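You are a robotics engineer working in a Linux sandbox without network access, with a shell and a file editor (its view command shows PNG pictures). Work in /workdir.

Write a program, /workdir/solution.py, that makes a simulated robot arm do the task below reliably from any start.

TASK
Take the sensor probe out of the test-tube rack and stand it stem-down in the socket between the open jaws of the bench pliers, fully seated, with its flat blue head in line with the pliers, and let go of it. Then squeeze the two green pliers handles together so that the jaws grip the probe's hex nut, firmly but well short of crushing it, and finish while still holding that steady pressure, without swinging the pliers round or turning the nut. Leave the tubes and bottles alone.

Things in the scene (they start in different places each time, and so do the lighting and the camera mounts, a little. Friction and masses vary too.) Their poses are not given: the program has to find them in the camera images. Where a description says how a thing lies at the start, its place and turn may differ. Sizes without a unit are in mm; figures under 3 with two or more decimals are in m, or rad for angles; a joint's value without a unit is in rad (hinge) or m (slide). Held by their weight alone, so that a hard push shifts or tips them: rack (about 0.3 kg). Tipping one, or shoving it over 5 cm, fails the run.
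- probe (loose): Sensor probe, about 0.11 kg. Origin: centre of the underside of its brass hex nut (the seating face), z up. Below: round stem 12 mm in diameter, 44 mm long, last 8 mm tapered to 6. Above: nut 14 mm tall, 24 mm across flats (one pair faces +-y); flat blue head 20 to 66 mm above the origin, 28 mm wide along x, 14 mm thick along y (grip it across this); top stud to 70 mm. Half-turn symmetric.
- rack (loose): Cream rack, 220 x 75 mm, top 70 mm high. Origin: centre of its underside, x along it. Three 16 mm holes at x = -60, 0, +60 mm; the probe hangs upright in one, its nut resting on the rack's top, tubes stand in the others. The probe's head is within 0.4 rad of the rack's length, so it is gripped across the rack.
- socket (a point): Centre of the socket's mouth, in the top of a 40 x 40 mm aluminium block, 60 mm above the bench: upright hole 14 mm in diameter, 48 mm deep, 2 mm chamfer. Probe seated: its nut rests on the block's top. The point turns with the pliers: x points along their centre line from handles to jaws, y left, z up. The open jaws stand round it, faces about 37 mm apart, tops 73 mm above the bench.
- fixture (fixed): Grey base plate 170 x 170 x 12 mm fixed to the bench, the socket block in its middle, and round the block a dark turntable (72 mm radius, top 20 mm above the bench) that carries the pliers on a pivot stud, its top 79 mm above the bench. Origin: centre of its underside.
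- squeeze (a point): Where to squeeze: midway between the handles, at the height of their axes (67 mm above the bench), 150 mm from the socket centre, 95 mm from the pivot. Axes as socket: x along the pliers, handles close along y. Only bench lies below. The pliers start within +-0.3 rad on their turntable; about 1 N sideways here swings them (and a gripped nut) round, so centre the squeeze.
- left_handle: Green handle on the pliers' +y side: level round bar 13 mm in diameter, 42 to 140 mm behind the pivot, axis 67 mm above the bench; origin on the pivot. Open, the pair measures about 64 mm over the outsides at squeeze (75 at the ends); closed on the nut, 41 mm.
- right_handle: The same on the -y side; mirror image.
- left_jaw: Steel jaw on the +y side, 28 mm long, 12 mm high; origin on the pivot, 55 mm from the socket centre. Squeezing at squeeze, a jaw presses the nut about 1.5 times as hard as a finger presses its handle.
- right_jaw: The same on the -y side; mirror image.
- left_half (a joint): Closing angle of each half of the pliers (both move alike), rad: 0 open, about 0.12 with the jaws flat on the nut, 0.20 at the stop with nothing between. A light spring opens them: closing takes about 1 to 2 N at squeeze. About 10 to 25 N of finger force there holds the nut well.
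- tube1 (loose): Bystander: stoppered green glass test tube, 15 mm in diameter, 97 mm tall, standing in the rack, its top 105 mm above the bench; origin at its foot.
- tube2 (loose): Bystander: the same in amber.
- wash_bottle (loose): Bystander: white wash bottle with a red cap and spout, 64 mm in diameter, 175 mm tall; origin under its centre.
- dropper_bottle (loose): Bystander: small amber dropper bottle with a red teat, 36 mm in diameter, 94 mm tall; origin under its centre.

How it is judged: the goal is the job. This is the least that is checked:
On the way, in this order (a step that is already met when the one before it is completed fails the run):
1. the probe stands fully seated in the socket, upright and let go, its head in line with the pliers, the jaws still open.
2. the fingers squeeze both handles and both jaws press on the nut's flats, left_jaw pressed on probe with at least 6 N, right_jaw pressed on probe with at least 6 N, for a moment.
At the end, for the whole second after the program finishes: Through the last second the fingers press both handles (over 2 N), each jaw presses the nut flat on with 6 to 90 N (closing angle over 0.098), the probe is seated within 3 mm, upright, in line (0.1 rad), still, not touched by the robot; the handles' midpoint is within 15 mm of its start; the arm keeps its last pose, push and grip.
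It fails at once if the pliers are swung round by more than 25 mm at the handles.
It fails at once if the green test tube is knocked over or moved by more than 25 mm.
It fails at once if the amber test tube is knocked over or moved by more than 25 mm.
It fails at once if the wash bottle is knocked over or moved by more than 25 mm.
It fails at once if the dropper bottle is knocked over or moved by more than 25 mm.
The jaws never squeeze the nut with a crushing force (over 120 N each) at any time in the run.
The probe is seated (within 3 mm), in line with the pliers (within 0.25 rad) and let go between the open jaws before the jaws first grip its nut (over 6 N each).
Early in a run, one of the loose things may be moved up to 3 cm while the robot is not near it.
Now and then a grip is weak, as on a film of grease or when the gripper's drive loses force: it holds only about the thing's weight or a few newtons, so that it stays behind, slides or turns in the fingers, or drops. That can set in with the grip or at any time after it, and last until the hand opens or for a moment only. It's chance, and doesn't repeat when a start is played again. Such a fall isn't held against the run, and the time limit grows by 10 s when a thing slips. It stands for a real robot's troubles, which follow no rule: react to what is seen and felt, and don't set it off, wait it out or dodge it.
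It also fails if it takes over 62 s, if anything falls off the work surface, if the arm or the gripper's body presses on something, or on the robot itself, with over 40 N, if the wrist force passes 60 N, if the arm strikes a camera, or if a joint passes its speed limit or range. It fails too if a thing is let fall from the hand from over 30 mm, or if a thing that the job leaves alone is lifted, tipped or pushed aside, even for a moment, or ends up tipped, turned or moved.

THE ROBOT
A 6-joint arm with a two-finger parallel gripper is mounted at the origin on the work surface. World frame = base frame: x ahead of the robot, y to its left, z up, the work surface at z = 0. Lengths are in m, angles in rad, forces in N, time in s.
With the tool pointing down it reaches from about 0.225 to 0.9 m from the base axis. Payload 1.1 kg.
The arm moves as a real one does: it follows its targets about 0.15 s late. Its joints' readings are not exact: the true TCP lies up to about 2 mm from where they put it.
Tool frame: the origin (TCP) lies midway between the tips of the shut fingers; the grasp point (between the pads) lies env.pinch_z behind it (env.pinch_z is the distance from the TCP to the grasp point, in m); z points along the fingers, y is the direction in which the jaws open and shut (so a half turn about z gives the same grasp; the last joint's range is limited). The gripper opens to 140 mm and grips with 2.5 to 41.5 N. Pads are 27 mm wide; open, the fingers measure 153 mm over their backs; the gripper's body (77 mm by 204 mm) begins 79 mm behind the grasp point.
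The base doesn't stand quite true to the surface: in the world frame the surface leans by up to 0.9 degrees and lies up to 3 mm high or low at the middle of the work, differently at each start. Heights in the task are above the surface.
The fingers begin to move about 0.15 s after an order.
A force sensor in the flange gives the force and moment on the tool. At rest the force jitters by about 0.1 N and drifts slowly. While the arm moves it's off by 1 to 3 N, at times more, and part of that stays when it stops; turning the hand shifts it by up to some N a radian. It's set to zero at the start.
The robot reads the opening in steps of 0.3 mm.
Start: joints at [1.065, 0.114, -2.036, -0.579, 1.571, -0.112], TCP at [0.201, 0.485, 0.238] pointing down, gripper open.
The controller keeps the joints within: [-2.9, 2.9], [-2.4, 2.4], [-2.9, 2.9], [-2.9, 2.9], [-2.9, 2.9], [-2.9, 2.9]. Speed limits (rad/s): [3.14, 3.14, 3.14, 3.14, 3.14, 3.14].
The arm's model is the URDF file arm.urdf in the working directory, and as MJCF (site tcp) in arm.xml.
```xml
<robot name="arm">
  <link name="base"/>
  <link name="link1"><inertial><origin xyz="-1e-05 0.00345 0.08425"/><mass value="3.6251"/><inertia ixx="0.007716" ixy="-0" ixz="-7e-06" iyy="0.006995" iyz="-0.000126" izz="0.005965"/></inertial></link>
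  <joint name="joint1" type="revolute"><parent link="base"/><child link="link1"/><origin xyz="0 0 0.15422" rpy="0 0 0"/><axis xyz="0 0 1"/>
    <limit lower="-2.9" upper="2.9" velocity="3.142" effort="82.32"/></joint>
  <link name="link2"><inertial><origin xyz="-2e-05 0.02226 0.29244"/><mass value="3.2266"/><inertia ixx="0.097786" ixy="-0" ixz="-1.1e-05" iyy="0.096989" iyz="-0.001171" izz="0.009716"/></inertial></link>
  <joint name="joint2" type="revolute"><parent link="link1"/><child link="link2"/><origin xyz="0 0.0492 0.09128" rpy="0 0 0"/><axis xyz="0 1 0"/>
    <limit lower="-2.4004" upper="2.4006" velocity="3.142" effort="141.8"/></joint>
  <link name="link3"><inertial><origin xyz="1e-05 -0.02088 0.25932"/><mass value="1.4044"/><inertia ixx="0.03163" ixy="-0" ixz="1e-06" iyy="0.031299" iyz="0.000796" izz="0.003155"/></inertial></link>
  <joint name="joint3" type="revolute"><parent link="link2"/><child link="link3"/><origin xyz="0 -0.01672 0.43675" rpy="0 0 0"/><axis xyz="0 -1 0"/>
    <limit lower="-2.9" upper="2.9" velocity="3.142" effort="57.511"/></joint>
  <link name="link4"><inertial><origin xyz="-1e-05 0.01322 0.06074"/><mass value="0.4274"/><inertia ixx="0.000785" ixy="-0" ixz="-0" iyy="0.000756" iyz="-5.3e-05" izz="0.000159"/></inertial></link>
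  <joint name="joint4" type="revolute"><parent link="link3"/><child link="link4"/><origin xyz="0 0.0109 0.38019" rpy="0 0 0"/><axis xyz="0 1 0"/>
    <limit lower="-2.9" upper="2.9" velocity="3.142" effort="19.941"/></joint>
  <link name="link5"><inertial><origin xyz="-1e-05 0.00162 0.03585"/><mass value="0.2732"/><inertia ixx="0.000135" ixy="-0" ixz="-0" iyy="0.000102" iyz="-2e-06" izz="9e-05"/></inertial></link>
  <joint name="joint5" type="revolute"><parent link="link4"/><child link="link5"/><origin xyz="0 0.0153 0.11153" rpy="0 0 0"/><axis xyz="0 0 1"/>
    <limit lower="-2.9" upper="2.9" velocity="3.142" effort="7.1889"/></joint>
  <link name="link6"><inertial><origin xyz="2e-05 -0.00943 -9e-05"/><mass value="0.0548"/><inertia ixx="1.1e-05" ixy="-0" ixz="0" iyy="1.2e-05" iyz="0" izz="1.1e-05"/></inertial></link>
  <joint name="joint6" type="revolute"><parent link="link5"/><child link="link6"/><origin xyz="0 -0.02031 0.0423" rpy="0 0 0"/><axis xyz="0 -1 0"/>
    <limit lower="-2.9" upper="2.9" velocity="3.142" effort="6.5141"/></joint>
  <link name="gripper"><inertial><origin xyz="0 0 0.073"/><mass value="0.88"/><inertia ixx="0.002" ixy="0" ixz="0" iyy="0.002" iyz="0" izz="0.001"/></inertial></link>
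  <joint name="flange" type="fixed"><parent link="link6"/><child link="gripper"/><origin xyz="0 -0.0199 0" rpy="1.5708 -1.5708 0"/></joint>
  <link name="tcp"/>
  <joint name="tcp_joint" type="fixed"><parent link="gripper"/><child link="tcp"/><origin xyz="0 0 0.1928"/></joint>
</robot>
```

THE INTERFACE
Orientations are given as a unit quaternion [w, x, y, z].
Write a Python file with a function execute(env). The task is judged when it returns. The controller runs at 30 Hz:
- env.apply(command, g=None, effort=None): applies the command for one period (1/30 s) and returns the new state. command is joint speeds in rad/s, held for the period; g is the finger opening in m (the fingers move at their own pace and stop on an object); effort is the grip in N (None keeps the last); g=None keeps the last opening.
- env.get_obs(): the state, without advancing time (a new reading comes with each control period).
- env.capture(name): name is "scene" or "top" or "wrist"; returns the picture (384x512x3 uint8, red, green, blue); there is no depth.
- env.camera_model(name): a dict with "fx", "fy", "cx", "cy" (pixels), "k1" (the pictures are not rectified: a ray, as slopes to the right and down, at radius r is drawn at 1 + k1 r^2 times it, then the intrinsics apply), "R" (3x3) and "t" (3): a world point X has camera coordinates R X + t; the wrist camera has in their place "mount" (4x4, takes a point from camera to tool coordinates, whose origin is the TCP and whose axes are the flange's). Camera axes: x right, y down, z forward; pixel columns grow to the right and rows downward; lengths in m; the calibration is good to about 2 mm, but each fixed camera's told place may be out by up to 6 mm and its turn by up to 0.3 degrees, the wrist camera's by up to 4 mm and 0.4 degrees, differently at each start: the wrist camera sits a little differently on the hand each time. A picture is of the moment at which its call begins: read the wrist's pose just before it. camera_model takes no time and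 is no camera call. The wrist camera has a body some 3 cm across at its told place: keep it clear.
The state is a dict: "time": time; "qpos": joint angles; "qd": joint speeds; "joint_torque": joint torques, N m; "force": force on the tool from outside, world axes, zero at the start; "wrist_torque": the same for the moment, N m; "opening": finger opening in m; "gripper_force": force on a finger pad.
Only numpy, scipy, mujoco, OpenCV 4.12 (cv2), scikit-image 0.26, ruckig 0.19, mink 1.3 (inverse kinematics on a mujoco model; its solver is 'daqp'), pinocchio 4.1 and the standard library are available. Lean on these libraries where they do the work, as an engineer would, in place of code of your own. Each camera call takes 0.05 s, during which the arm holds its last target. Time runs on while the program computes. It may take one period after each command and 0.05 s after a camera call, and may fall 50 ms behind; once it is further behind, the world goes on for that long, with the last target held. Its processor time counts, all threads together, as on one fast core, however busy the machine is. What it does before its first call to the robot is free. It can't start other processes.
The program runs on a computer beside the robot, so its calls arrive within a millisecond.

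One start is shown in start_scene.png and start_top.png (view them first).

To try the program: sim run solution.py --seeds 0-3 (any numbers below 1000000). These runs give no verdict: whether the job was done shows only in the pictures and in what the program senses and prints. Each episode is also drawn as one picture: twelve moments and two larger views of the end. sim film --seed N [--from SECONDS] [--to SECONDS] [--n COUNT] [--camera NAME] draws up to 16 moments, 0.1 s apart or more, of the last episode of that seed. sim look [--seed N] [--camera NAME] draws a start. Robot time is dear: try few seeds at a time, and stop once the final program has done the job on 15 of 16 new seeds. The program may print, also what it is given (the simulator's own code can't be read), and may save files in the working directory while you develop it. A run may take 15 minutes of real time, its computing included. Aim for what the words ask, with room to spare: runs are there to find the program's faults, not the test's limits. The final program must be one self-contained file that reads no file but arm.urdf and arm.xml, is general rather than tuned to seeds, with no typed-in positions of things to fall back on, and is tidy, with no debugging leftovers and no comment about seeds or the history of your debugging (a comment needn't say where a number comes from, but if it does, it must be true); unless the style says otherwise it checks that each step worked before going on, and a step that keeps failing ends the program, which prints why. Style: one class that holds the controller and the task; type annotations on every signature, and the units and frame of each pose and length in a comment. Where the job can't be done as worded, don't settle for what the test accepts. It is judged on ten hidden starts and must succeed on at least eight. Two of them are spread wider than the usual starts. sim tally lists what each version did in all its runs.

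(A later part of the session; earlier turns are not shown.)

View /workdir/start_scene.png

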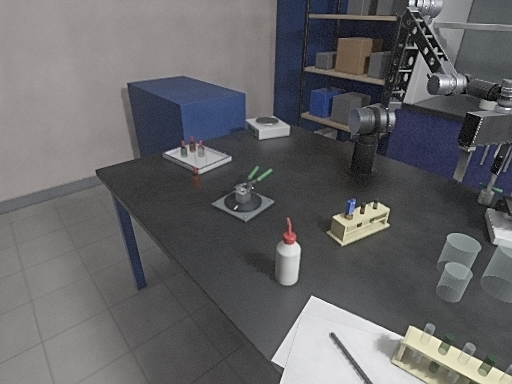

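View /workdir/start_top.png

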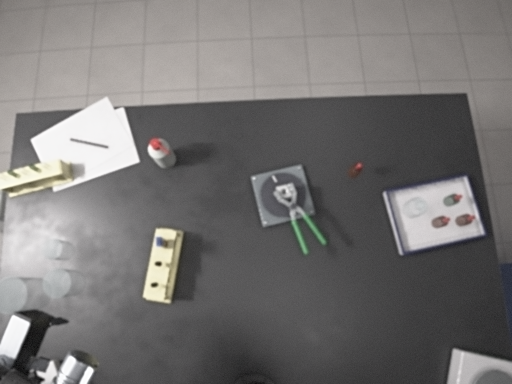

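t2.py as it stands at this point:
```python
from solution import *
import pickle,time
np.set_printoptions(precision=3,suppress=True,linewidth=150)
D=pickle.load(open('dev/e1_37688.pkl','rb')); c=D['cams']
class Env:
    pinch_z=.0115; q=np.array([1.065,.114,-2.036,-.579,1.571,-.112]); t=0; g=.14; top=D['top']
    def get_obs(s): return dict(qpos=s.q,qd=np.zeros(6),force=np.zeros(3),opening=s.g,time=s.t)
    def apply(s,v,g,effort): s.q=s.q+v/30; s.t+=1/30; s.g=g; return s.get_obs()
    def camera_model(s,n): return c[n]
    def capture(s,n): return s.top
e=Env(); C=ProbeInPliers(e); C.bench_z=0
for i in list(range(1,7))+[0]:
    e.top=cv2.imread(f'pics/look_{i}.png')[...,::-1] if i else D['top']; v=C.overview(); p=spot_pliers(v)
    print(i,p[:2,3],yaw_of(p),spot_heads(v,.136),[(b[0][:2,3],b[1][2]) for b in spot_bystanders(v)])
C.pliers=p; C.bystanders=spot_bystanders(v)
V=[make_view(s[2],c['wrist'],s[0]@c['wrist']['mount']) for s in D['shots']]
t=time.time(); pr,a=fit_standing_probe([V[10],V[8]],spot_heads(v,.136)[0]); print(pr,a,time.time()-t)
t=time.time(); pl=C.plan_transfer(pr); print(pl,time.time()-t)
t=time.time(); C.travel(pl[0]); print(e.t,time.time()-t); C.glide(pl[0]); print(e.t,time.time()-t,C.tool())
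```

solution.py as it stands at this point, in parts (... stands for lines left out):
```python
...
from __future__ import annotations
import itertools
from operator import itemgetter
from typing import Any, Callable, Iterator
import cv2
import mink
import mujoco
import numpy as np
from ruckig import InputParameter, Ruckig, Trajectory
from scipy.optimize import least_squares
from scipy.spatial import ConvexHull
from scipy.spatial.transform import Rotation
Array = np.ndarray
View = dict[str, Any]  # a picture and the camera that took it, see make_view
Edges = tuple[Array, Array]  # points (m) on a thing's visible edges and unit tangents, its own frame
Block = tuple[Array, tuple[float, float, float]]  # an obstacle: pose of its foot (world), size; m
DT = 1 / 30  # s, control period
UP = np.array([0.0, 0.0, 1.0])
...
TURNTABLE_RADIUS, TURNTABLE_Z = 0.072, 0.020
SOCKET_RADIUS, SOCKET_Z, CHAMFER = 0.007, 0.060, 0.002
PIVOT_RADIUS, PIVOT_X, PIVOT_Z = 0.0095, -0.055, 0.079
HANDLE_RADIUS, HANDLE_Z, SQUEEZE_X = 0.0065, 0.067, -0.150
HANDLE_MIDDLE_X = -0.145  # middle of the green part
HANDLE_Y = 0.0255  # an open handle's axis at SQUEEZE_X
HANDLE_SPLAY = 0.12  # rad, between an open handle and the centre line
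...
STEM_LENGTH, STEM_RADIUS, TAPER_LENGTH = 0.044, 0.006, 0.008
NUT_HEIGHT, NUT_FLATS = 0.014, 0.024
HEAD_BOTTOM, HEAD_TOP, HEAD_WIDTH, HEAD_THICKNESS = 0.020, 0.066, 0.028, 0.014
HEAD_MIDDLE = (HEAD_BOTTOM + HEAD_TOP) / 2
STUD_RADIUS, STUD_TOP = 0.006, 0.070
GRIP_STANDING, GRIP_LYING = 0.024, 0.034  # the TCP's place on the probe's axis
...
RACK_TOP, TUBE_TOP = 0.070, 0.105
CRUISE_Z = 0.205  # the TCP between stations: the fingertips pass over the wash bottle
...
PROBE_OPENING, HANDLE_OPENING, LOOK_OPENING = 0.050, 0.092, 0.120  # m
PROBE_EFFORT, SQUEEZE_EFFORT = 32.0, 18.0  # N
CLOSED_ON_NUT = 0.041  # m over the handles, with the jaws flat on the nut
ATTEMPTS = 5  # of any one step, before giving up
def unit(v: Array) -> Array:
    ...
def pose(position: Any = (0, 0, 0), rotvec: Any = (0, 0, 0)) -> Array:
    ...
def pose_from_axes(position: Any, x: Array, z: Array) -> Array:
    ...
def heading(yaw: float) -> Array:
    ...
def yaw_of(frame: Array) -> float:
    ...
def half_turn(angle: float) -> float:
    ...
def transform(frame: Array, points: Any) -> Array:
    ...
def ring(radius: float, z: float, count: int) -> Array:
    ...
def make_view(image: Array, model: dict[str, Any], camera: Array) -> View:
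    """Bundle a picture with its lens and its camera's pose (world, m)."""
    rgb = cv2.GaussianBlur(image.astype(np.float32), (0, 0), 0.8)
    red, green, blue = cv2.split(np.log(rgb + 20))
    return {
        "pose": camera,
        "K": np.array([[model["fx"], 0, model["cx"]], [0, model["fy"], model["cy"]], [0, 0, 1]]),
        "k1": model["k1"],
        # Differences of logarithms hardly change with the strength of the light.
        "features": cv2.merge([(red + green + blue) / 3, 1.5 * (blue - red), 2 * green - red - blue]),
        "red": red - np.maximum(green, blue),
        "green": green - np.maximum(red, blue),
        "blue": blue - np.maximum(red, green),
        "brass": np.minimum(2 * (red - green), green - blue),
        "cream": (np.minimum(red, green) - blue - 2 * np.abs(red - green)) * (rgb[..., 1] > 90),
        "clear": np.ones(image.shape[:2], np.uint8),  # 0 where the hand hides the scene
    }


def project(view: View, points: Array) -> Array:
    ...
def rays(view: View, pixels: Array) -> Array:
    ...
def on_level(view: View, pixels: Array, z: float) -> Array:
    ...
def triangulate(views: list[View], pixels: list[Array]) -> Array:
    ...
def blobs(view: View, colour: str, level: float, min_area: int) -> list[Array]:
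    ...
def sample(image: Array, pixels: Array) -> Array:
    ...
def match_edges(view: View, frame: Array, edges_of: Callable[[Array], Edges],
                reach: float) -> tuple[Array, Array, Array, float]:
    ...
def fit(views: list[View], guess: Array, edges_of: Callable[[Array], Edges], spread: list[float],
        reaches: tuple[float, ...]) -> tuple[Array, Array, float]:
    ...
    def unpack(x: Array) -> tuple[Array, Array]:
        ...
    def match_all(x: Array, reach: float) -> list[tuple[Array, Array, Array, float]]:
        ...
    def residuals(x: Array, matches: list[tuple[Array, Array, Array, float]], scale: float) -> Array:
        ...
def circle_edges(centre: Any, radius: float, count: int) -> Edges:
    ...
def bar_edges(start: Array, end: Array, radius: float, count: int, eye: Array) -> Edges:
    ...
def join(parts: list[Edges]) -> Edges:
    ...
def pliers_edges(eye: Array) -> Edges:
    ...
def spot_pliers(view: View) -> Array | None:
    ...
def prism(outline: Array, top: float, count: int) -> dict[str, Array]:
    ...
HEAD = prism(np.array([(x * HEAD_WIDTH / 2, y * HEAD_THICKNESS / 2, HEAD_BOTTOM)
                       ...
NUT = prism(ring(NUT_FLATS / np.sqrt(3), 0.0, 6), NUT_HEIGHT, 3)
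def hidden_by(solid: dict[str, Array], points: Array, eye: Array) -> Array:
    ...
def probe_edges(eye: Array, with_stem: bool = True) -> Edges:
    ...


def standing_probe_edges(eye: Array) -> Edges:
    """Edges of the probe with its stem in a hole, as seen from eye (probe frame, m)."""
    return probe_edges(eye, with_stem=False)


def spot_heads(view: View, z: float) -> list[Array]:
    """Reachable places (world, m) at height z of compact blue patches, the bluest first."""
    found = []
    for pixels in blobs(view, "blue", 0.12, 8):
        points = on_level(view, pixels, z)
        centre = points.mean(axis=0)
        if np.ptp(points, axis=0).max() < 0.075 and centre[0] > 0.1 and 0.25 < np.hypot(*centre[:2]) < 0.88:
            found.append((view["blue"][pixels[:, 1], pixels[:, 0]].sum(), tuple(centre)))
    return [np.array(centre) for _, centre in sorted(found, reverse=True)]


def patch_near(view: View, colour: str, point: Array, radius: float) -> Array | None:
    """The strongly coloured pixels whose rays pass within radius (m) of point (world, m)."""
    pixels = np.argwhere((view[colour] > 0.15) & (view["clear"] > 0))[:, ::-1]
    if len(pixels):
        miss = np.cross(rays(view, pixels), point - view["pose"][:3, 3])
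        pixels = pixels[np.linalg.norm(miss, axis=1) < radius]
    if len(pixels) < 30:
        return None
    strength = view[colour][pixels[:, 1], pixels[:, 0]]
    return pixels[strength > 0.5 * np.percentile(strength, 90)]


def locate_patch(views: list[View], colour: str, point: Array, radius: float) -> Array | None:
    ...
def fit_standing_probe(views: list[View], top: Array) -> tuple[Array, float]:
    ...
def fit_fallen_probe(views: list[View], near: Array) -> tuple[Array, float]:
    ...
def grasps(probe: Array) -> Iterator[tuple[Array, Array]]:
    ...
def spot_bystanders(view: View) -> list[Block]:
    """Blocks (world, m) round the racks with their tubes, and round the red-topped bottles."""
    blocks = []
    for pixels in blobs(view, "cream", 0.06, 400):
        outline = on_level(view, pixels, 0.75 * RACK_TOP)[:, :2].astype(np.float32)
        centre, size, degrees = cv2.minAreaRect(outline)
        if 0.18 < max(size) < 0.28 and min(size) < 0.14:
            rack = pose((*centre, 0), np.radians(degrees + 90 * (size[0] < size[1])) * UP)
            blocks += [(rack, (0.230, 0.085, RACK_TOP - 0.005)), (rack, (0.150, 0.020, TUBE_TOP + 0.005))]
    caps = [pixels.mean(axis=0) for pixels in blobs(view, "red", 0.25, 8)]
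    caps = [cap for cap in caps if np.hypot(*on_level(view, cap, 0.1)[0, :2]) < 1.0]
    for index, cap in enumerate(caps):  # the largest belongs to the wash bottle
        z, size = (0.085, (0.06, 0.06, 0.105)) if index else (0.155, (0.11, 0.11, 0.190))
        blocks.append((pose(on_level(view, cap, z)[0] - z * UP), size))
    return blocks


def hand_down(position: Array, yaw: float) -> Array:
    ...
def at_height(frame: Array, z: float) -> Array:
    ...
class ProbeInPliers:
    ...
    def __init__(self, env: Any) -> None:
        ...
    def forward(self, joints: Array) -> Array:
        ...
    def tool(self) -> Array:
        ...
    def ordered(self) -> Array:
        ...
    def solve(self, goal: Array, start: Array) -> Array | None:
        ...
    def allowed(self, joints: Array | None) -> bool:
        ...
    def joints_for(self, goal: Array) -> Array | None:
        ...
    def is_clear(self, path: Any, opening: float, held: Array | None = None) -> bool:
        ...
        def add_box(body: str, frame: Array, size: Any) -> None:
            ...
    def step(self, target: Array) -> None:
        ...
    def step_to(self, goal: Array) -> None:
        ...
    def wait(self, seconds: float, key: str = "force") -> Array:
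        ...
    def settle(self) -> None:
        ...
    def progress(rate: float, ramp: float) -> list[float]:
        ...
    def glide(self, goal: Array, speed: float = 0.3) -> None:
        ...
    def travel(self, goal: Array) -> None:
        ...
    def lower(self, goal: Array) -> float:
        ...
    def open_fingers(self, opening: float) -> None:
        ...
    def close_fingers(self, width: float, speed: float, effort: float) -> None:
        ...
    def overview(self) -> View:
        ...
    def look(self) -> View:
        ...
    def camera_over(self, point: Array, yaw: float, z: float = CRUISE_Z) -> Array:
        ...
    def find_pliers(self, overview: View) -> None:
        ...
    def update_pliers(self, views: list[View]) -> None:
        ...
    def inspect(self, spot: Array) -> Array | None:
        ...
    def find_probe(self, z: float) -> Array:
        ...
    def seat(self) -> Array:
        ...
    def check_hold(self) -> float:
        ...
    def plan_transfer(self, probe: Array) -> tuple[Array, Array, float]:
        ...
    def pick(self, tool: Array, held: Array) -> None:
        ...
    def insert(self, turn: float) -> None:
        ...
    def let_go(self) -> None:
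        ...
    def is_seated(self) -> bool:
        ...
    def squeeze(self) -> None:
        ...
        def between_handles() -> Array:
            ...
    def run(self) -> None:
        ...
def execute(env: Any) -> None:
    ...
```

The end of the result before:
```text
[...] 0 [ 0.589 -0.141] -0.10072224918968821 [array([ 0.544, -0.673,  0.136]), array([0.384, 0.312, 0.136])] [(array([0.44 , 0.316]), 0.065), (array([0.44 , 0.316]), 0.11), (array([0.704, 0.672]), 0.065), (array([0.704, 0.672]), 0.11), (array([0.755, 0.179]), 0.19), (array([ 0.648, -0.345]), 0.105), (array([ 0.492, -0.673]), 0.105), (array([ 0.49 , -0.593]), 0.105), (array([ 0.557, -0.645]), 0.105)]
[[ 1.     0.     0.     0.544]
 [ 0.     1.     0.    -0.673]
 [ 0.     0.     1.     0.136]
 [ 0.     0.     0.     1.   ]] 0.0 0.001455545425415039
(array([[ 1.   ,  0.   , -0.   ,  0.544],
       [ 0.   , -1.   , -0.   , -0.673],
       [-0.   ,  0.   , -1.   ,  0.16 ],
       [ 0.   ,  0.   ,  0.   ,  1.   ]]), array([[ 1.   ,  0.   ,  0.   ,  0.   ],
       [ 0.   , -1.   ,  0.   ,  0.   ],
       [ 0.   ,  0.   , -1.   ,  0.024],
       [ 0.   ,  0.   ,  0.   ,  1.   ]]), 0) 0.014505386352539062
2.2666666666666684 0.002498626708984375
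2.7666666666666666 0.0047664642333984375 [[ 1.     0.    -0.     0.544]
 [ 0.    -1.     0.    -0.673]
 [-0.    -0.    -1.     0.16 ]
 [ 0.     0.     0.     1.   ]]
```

```bash
cd /workdir; cat > t3.py <<'E'
exec(open('t2.py').read().split('for i in')[0])
o=[]
for i in [0,1,2,3,5,6]:
    e.top=cv2.imread(f'pics/look_{i}.png')[...,::-1] if i else D['top']; v=C.overview()
    o.append(np.clip(cv2.merge([v['blue'],v['green'],v['red']])*700,0,255).astype(np.uint8)|((v['cream']>.06)[...,None]*64).astype(np.uint8))
    print([(len(p),round(float(v['blue'][p[:,1],p[:,0]].max()),2),p.mean(0).round()) for p in blobs(v,'blue',.12,8)])
cv2.imwrite('m.png',np.vstack([np.hstack(o[:3]),np.hstack(o[3:])]))
V=[make_view(s[2],c['wrist'],s[0]@c['wrist']['mount']) for s in D['shots']]
t=time.time(); pr,a=fit_standing_probe([V[10],V[8]],np.array([.384,.312,.136])); print(pr,a,time.time()-t)
E
python t3.py
```

View /workdir/m.png

```text
[(1079, 0.21, array([505., 308.])), (200, 0.15, array([447., 243.])), (196, 0.16, array([427., 182.])), (33, 0.14, array([471., 199.])), (27, 0.19, array([129., 265.]))]
[(1077, 0.25, array([505., 301.])), (301, 0.17, array([424., 182.])), (137, 0.16, array([427., 246.])), (92, 0.15, array([474., 216.])), (36, 0.25, array([123., 221.]))]
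[(846, 0.17, array([506., 281.])), (303, 0.19, array([443., 228.])), (292, 0.17, array([420., 172.])), (23, 0.22, array([133., 194.]))]
[(1964, 0.21, array([501., 336.])), (180, 0.15, array([445., 260.])), (151, 0.16, array([432., 196.])), (35, 0.22, array([124., 214.])), (11, 0.13, array([479., 233.]))]
[(713, 0.23, array([506., 276.])), (340, 0.17, array([451., 220.])), (209, 0.16, array([421., 169.])), (82, 0.16, array([  0., 334.])), (25, 0.25, array([173., 215.]))]
[(1206, 0.16, array([504., 325.])), (42, 0.24, array([108., 207.])), (38, 0.13, array([394., 196.])), (35, 0.13, array([403., 261.])), (32, 0.15, array([474., 249.])), (20, 0.14, array([458., 188.]))]
[[ 0.893 -0.45  -0.     0.374]
 [ 0.45   0.893 -0.     0.306]
 [ 0.     0.     1.     0.075]
 [ 0.     0.     0.     1.   ]] 0.6315752461322082 0.041586875915527344
```

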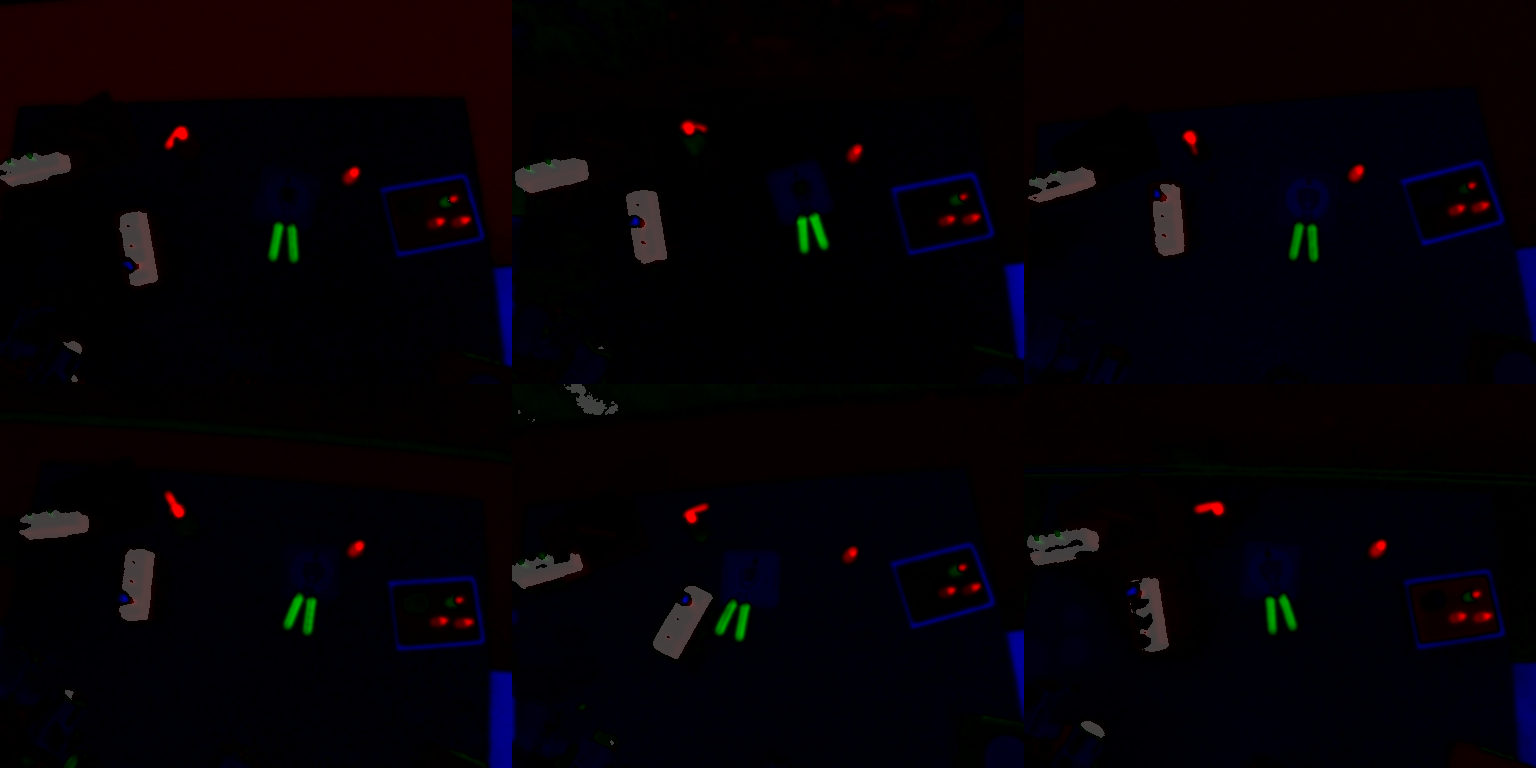

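```bash
cd /workdir; cat > ed.py <<'E'
def edit(*pairs,f='solution.py'):
    s=open(f).read()
    for a,b in zip(pairs[::2],pairs[1::2]):
        assert s.count(a)==1,(s.count(a),a); s=s.replace(a,b)
    open(f,'w').write(s)
def block(a,b,new,f='solution.py'):
    s=open(f).read(); i=s.index(a); j=s.index(b,i); open(f,'w').write(s[:i]+new+s[j:])
E
python - <<'E'
from ed import *
edit('''    red, green, blue = cv2.split(np.log(rgb + 20))
''','''    red, green, blue = cv2.split(np.log(rgb + 20))
    for channel in (red, blue):  # white balance: most of any picture is grey
        channel -= np.median((channel - green)[::8, ::8])
''','"cream", 0.06','"cream", 0.04')
block('def spot_heads','def patch_near','''def spot_heads(view: View, z: float) -> list[Array]:
    """Reachable places (world, m) at height z of small, isolated blue patches, the bluest first."""
    found = {}
    for level in (0.05, 0.08, 0.12):
        for pixels in blobs(view, "blue", level, 10):
            peak = view["blue"][pixels[:, 1], pixels[:, 0]].max()
            points = on_level(view, pixels, z)
            centre = points.mean(axis=0)
            if (peak > 1.8 * level and np.ptp(points, axis=0).max() < 0.075
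                    and centre[0] > 0.1 and 0.25 < np.hypot(*centre[:2]) < 0.88):
                found[peak] = centre
    return [found[peak] for peak in sorted(found, reverse=True)]


''')
E
python t2.py | head -7 | cut -c1-170
cat > go.sh <<'E'
cat solution.py dbg_tail.py $2 > dbg.py; sim run dbg.py --seeds $1
E
bash go.sh 0-1
```

```text
1 [ 0.616 -0.148] 0.15846394178985554 [array([0.507, 0.334, 0.136]), array([0.273, 0.679, 0.136])] [(array([0.509, 0.331]), 0.065), (array([0.509, 0.331]), 0.11), (array(
2 [ 0.591 -0.131] -0.10717698172940601 [array([0.587, 0.309, 0.136])] [(array([0.528, 0.304]), 0.065), (array([0.528, 0.304]), 0.11), (array([0.649, 0.66 ]), 0.065), (arr
3 [ 0.619 -0.224] -0.3168545924914871 [array([0.527, 0.332, 0.136])] [(array([0.587, 0.327]), 0.065), (array([0.587, 0.327]), 0.11), (array([0.796, 0.622]), 0.065), (arra
4 [ 0.631 -0.192] -0.2986030411071717 [array([0.675, 0.267, 0.136])] [(array([0.615, 0.273]), 0.065), (array([0.615, 0.273]), 0.11), (array([0.812, 0.172]), 0.19), (array
5 [0.605 0.01 ] -0.33701227010821605 [array([0.521, 0.19 , 0.136])] [(array([0.472, 0.218]), 0.065), (array([0.472, 0.218]), 0.11), (array([0.654, 0.669]), 0.065), (array
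6 [ 0.627 -0.016] 0.1809290382900852 [array([0.549, 0.381, 0.136])] [(array([0.494, 0.364]), 0.065), (array([0.494, 0.364]), 0.11), (array([0.791, 0.15 ]), 0.19), (array(
0 [ 0.588 -0.141] -0.09790393268178399 [array([0.384, 0.313, 0.136])] [(array([0.44 , 0.321]), 0.065), (array([0.44 , 0.321]), 0.11), (array([0.703, 0.669]), 0.065), (arr
seed 0: ran (28.25 s)
  peaks (forces smoothed over 0.04 s; joint_speed as a share of its limit): {'wrist_N': 9.76, 'joint_speed': 0.7}
  printed:
    TAG 36913
      0.0-  6.5 find_pliers ->  [583.3 -143.9 -0.1 yaw -0.103 z [ 0.001 -0.007  1.   ]][-0.8 -0.4 -0.1 yaw 0.001 z [ 0.004 -0.002  1.   ]] 0.9191 | open 120.0 gf 0.0
           spot_heads [array([0.384, 0.312, 0.136])]
           fit_standing_probe [375.2 305.1 74.4 yaw 0.470 z [0. 0. 1.]] 0.6088
      6.5-  9.7 find_probe -> [375.2 305.1 74.4 yaw 0.470 z [0. 0. 1.]]  | open 120.0 gf 0.0
      9.7-  9.7 plan_transfer -> [375.2 305.2 98.4 yaw 0.470 z [-0. -0. -1.]] [0.0 0.0 24.0 yaw 0.000 z [ 0. -0. -1.]] 0  | open 120.0 gf 0.0
     11.6- 12.5 close_fingers ->   | open 13.8 gf 32.0
     13.0- 13.3 check_hold -> 0.0006 0.58 0.17 0.28 0.32 0.17 0.14 0.11[0.0 0.0 24.0 yaw 0.000 z [ 0. -0. -1.]] | open 13.8 gf 32.0
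     15.2- 15.4 check_hold -> 0.0004 0.55 0.23 0.54 0.22 0.22 0.31 0.25[0.0 0.0 24.0 yaw 0.000 z [ 0. -0. -1.]] | open 13.8 gf 32.0
     16.4- 19.5 lower -> 0.0008  | open 13.8 gf 32.0
     21.6- 21.6 update_pliers ->  [583.3 -143.9 -0.1 yaw -0.102 z [ 0.001 -0.007  1.   ]][0.0 0.0 0.0 yaw 0.000 z [0. 0. 1.]] 0.8765 | open 92.1 gf 0.0
           fit_standing_probe [584.4 -145.1 67.7 yaw 3.038 z [ 0. -0.  1.]] 0.7393
     20.4- 21.6 is_seated -> False  | open 92.1 gf 0.0
     22.6- 22.6 update_pliers ->  [583.4 -143.9 -0.1 yaw -0.104 z [ 0.001 -0.007  1.   ]][0.0 0.0 0.0 yaw 0.000 z [0. 0. 1.]] 0.8250 | open 92.1 gf 0.0
     24.1- 25.9 close_fingers ->   | open 39.6 gf 18.0
     21.6- 26.9 squeeze ->   | open 39.6 gf 18.0
seed 1: ran (13.82 s, 0.06 s of it while the program computed)
  peaks (forces smoothed over 0.04 s; joint_speed as a share of its limit): {'wrist_N': 1.99, 'joint_speed': 0.7}
  printed:
    TAG 05404
      0.0-  6.4 find_pliers ->  [609.1 -142.6 -1.6 yaw 0.161 z [ 0.01  -0.001  1.   ]][2.5 0.6 -0.6 yaw 0.001 z [ 0.004 -0.004  1.   ]] 0.7546 | open 120.0 gf 0.0
           spot_heads [array([0.508, 0.358, 0.136]), array([0.275, 0.714, 0.136])]
           fit_standing_probe [513.3 350.9 69.0 yaw 0.051 z [0. 0. 1.]] 0.7636
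      6.4-  9.7 find_probe -> [513.3 350.9 69.0 yaw 0.051 z [0. 0. 1.]]  | open 120.0 gf 0.0
      9.7-  9.7 plan_transfer -> [513.3 350.9 93.0 yaw 0.051 z [-0. -0. -1.]] [0.0 0.0 24.0 yaw 0.000 z [ 0. -0. -1.]] 0  | open 120.0 gf 0.0
     11.6- 12.5 close_fingers ->   | open 14.1 gf 7.4
    Traceback (most recent call last):
      File "/workdir/dbg.py", line 959, in execute
        try: c.run()
             ~~~~~^^
      File "/workdir/dbg.py", line 910, in run
        self.pick(tool, held)
        ~~~~~~~~~^^^^^^^^^^^^
      File "/workdir/dbg.py", line 840, in pick
        raise RuntimeError("the fingers did not get a firm grip on the probe")
    RuntimeError: the fingers did not get a firm grip on the probe
seed 0 drawn, picture: /workdir/pics/film_5_0.png
seed 1 drawn, picture: /workdir/pics/film_5_1.png
2 run
```

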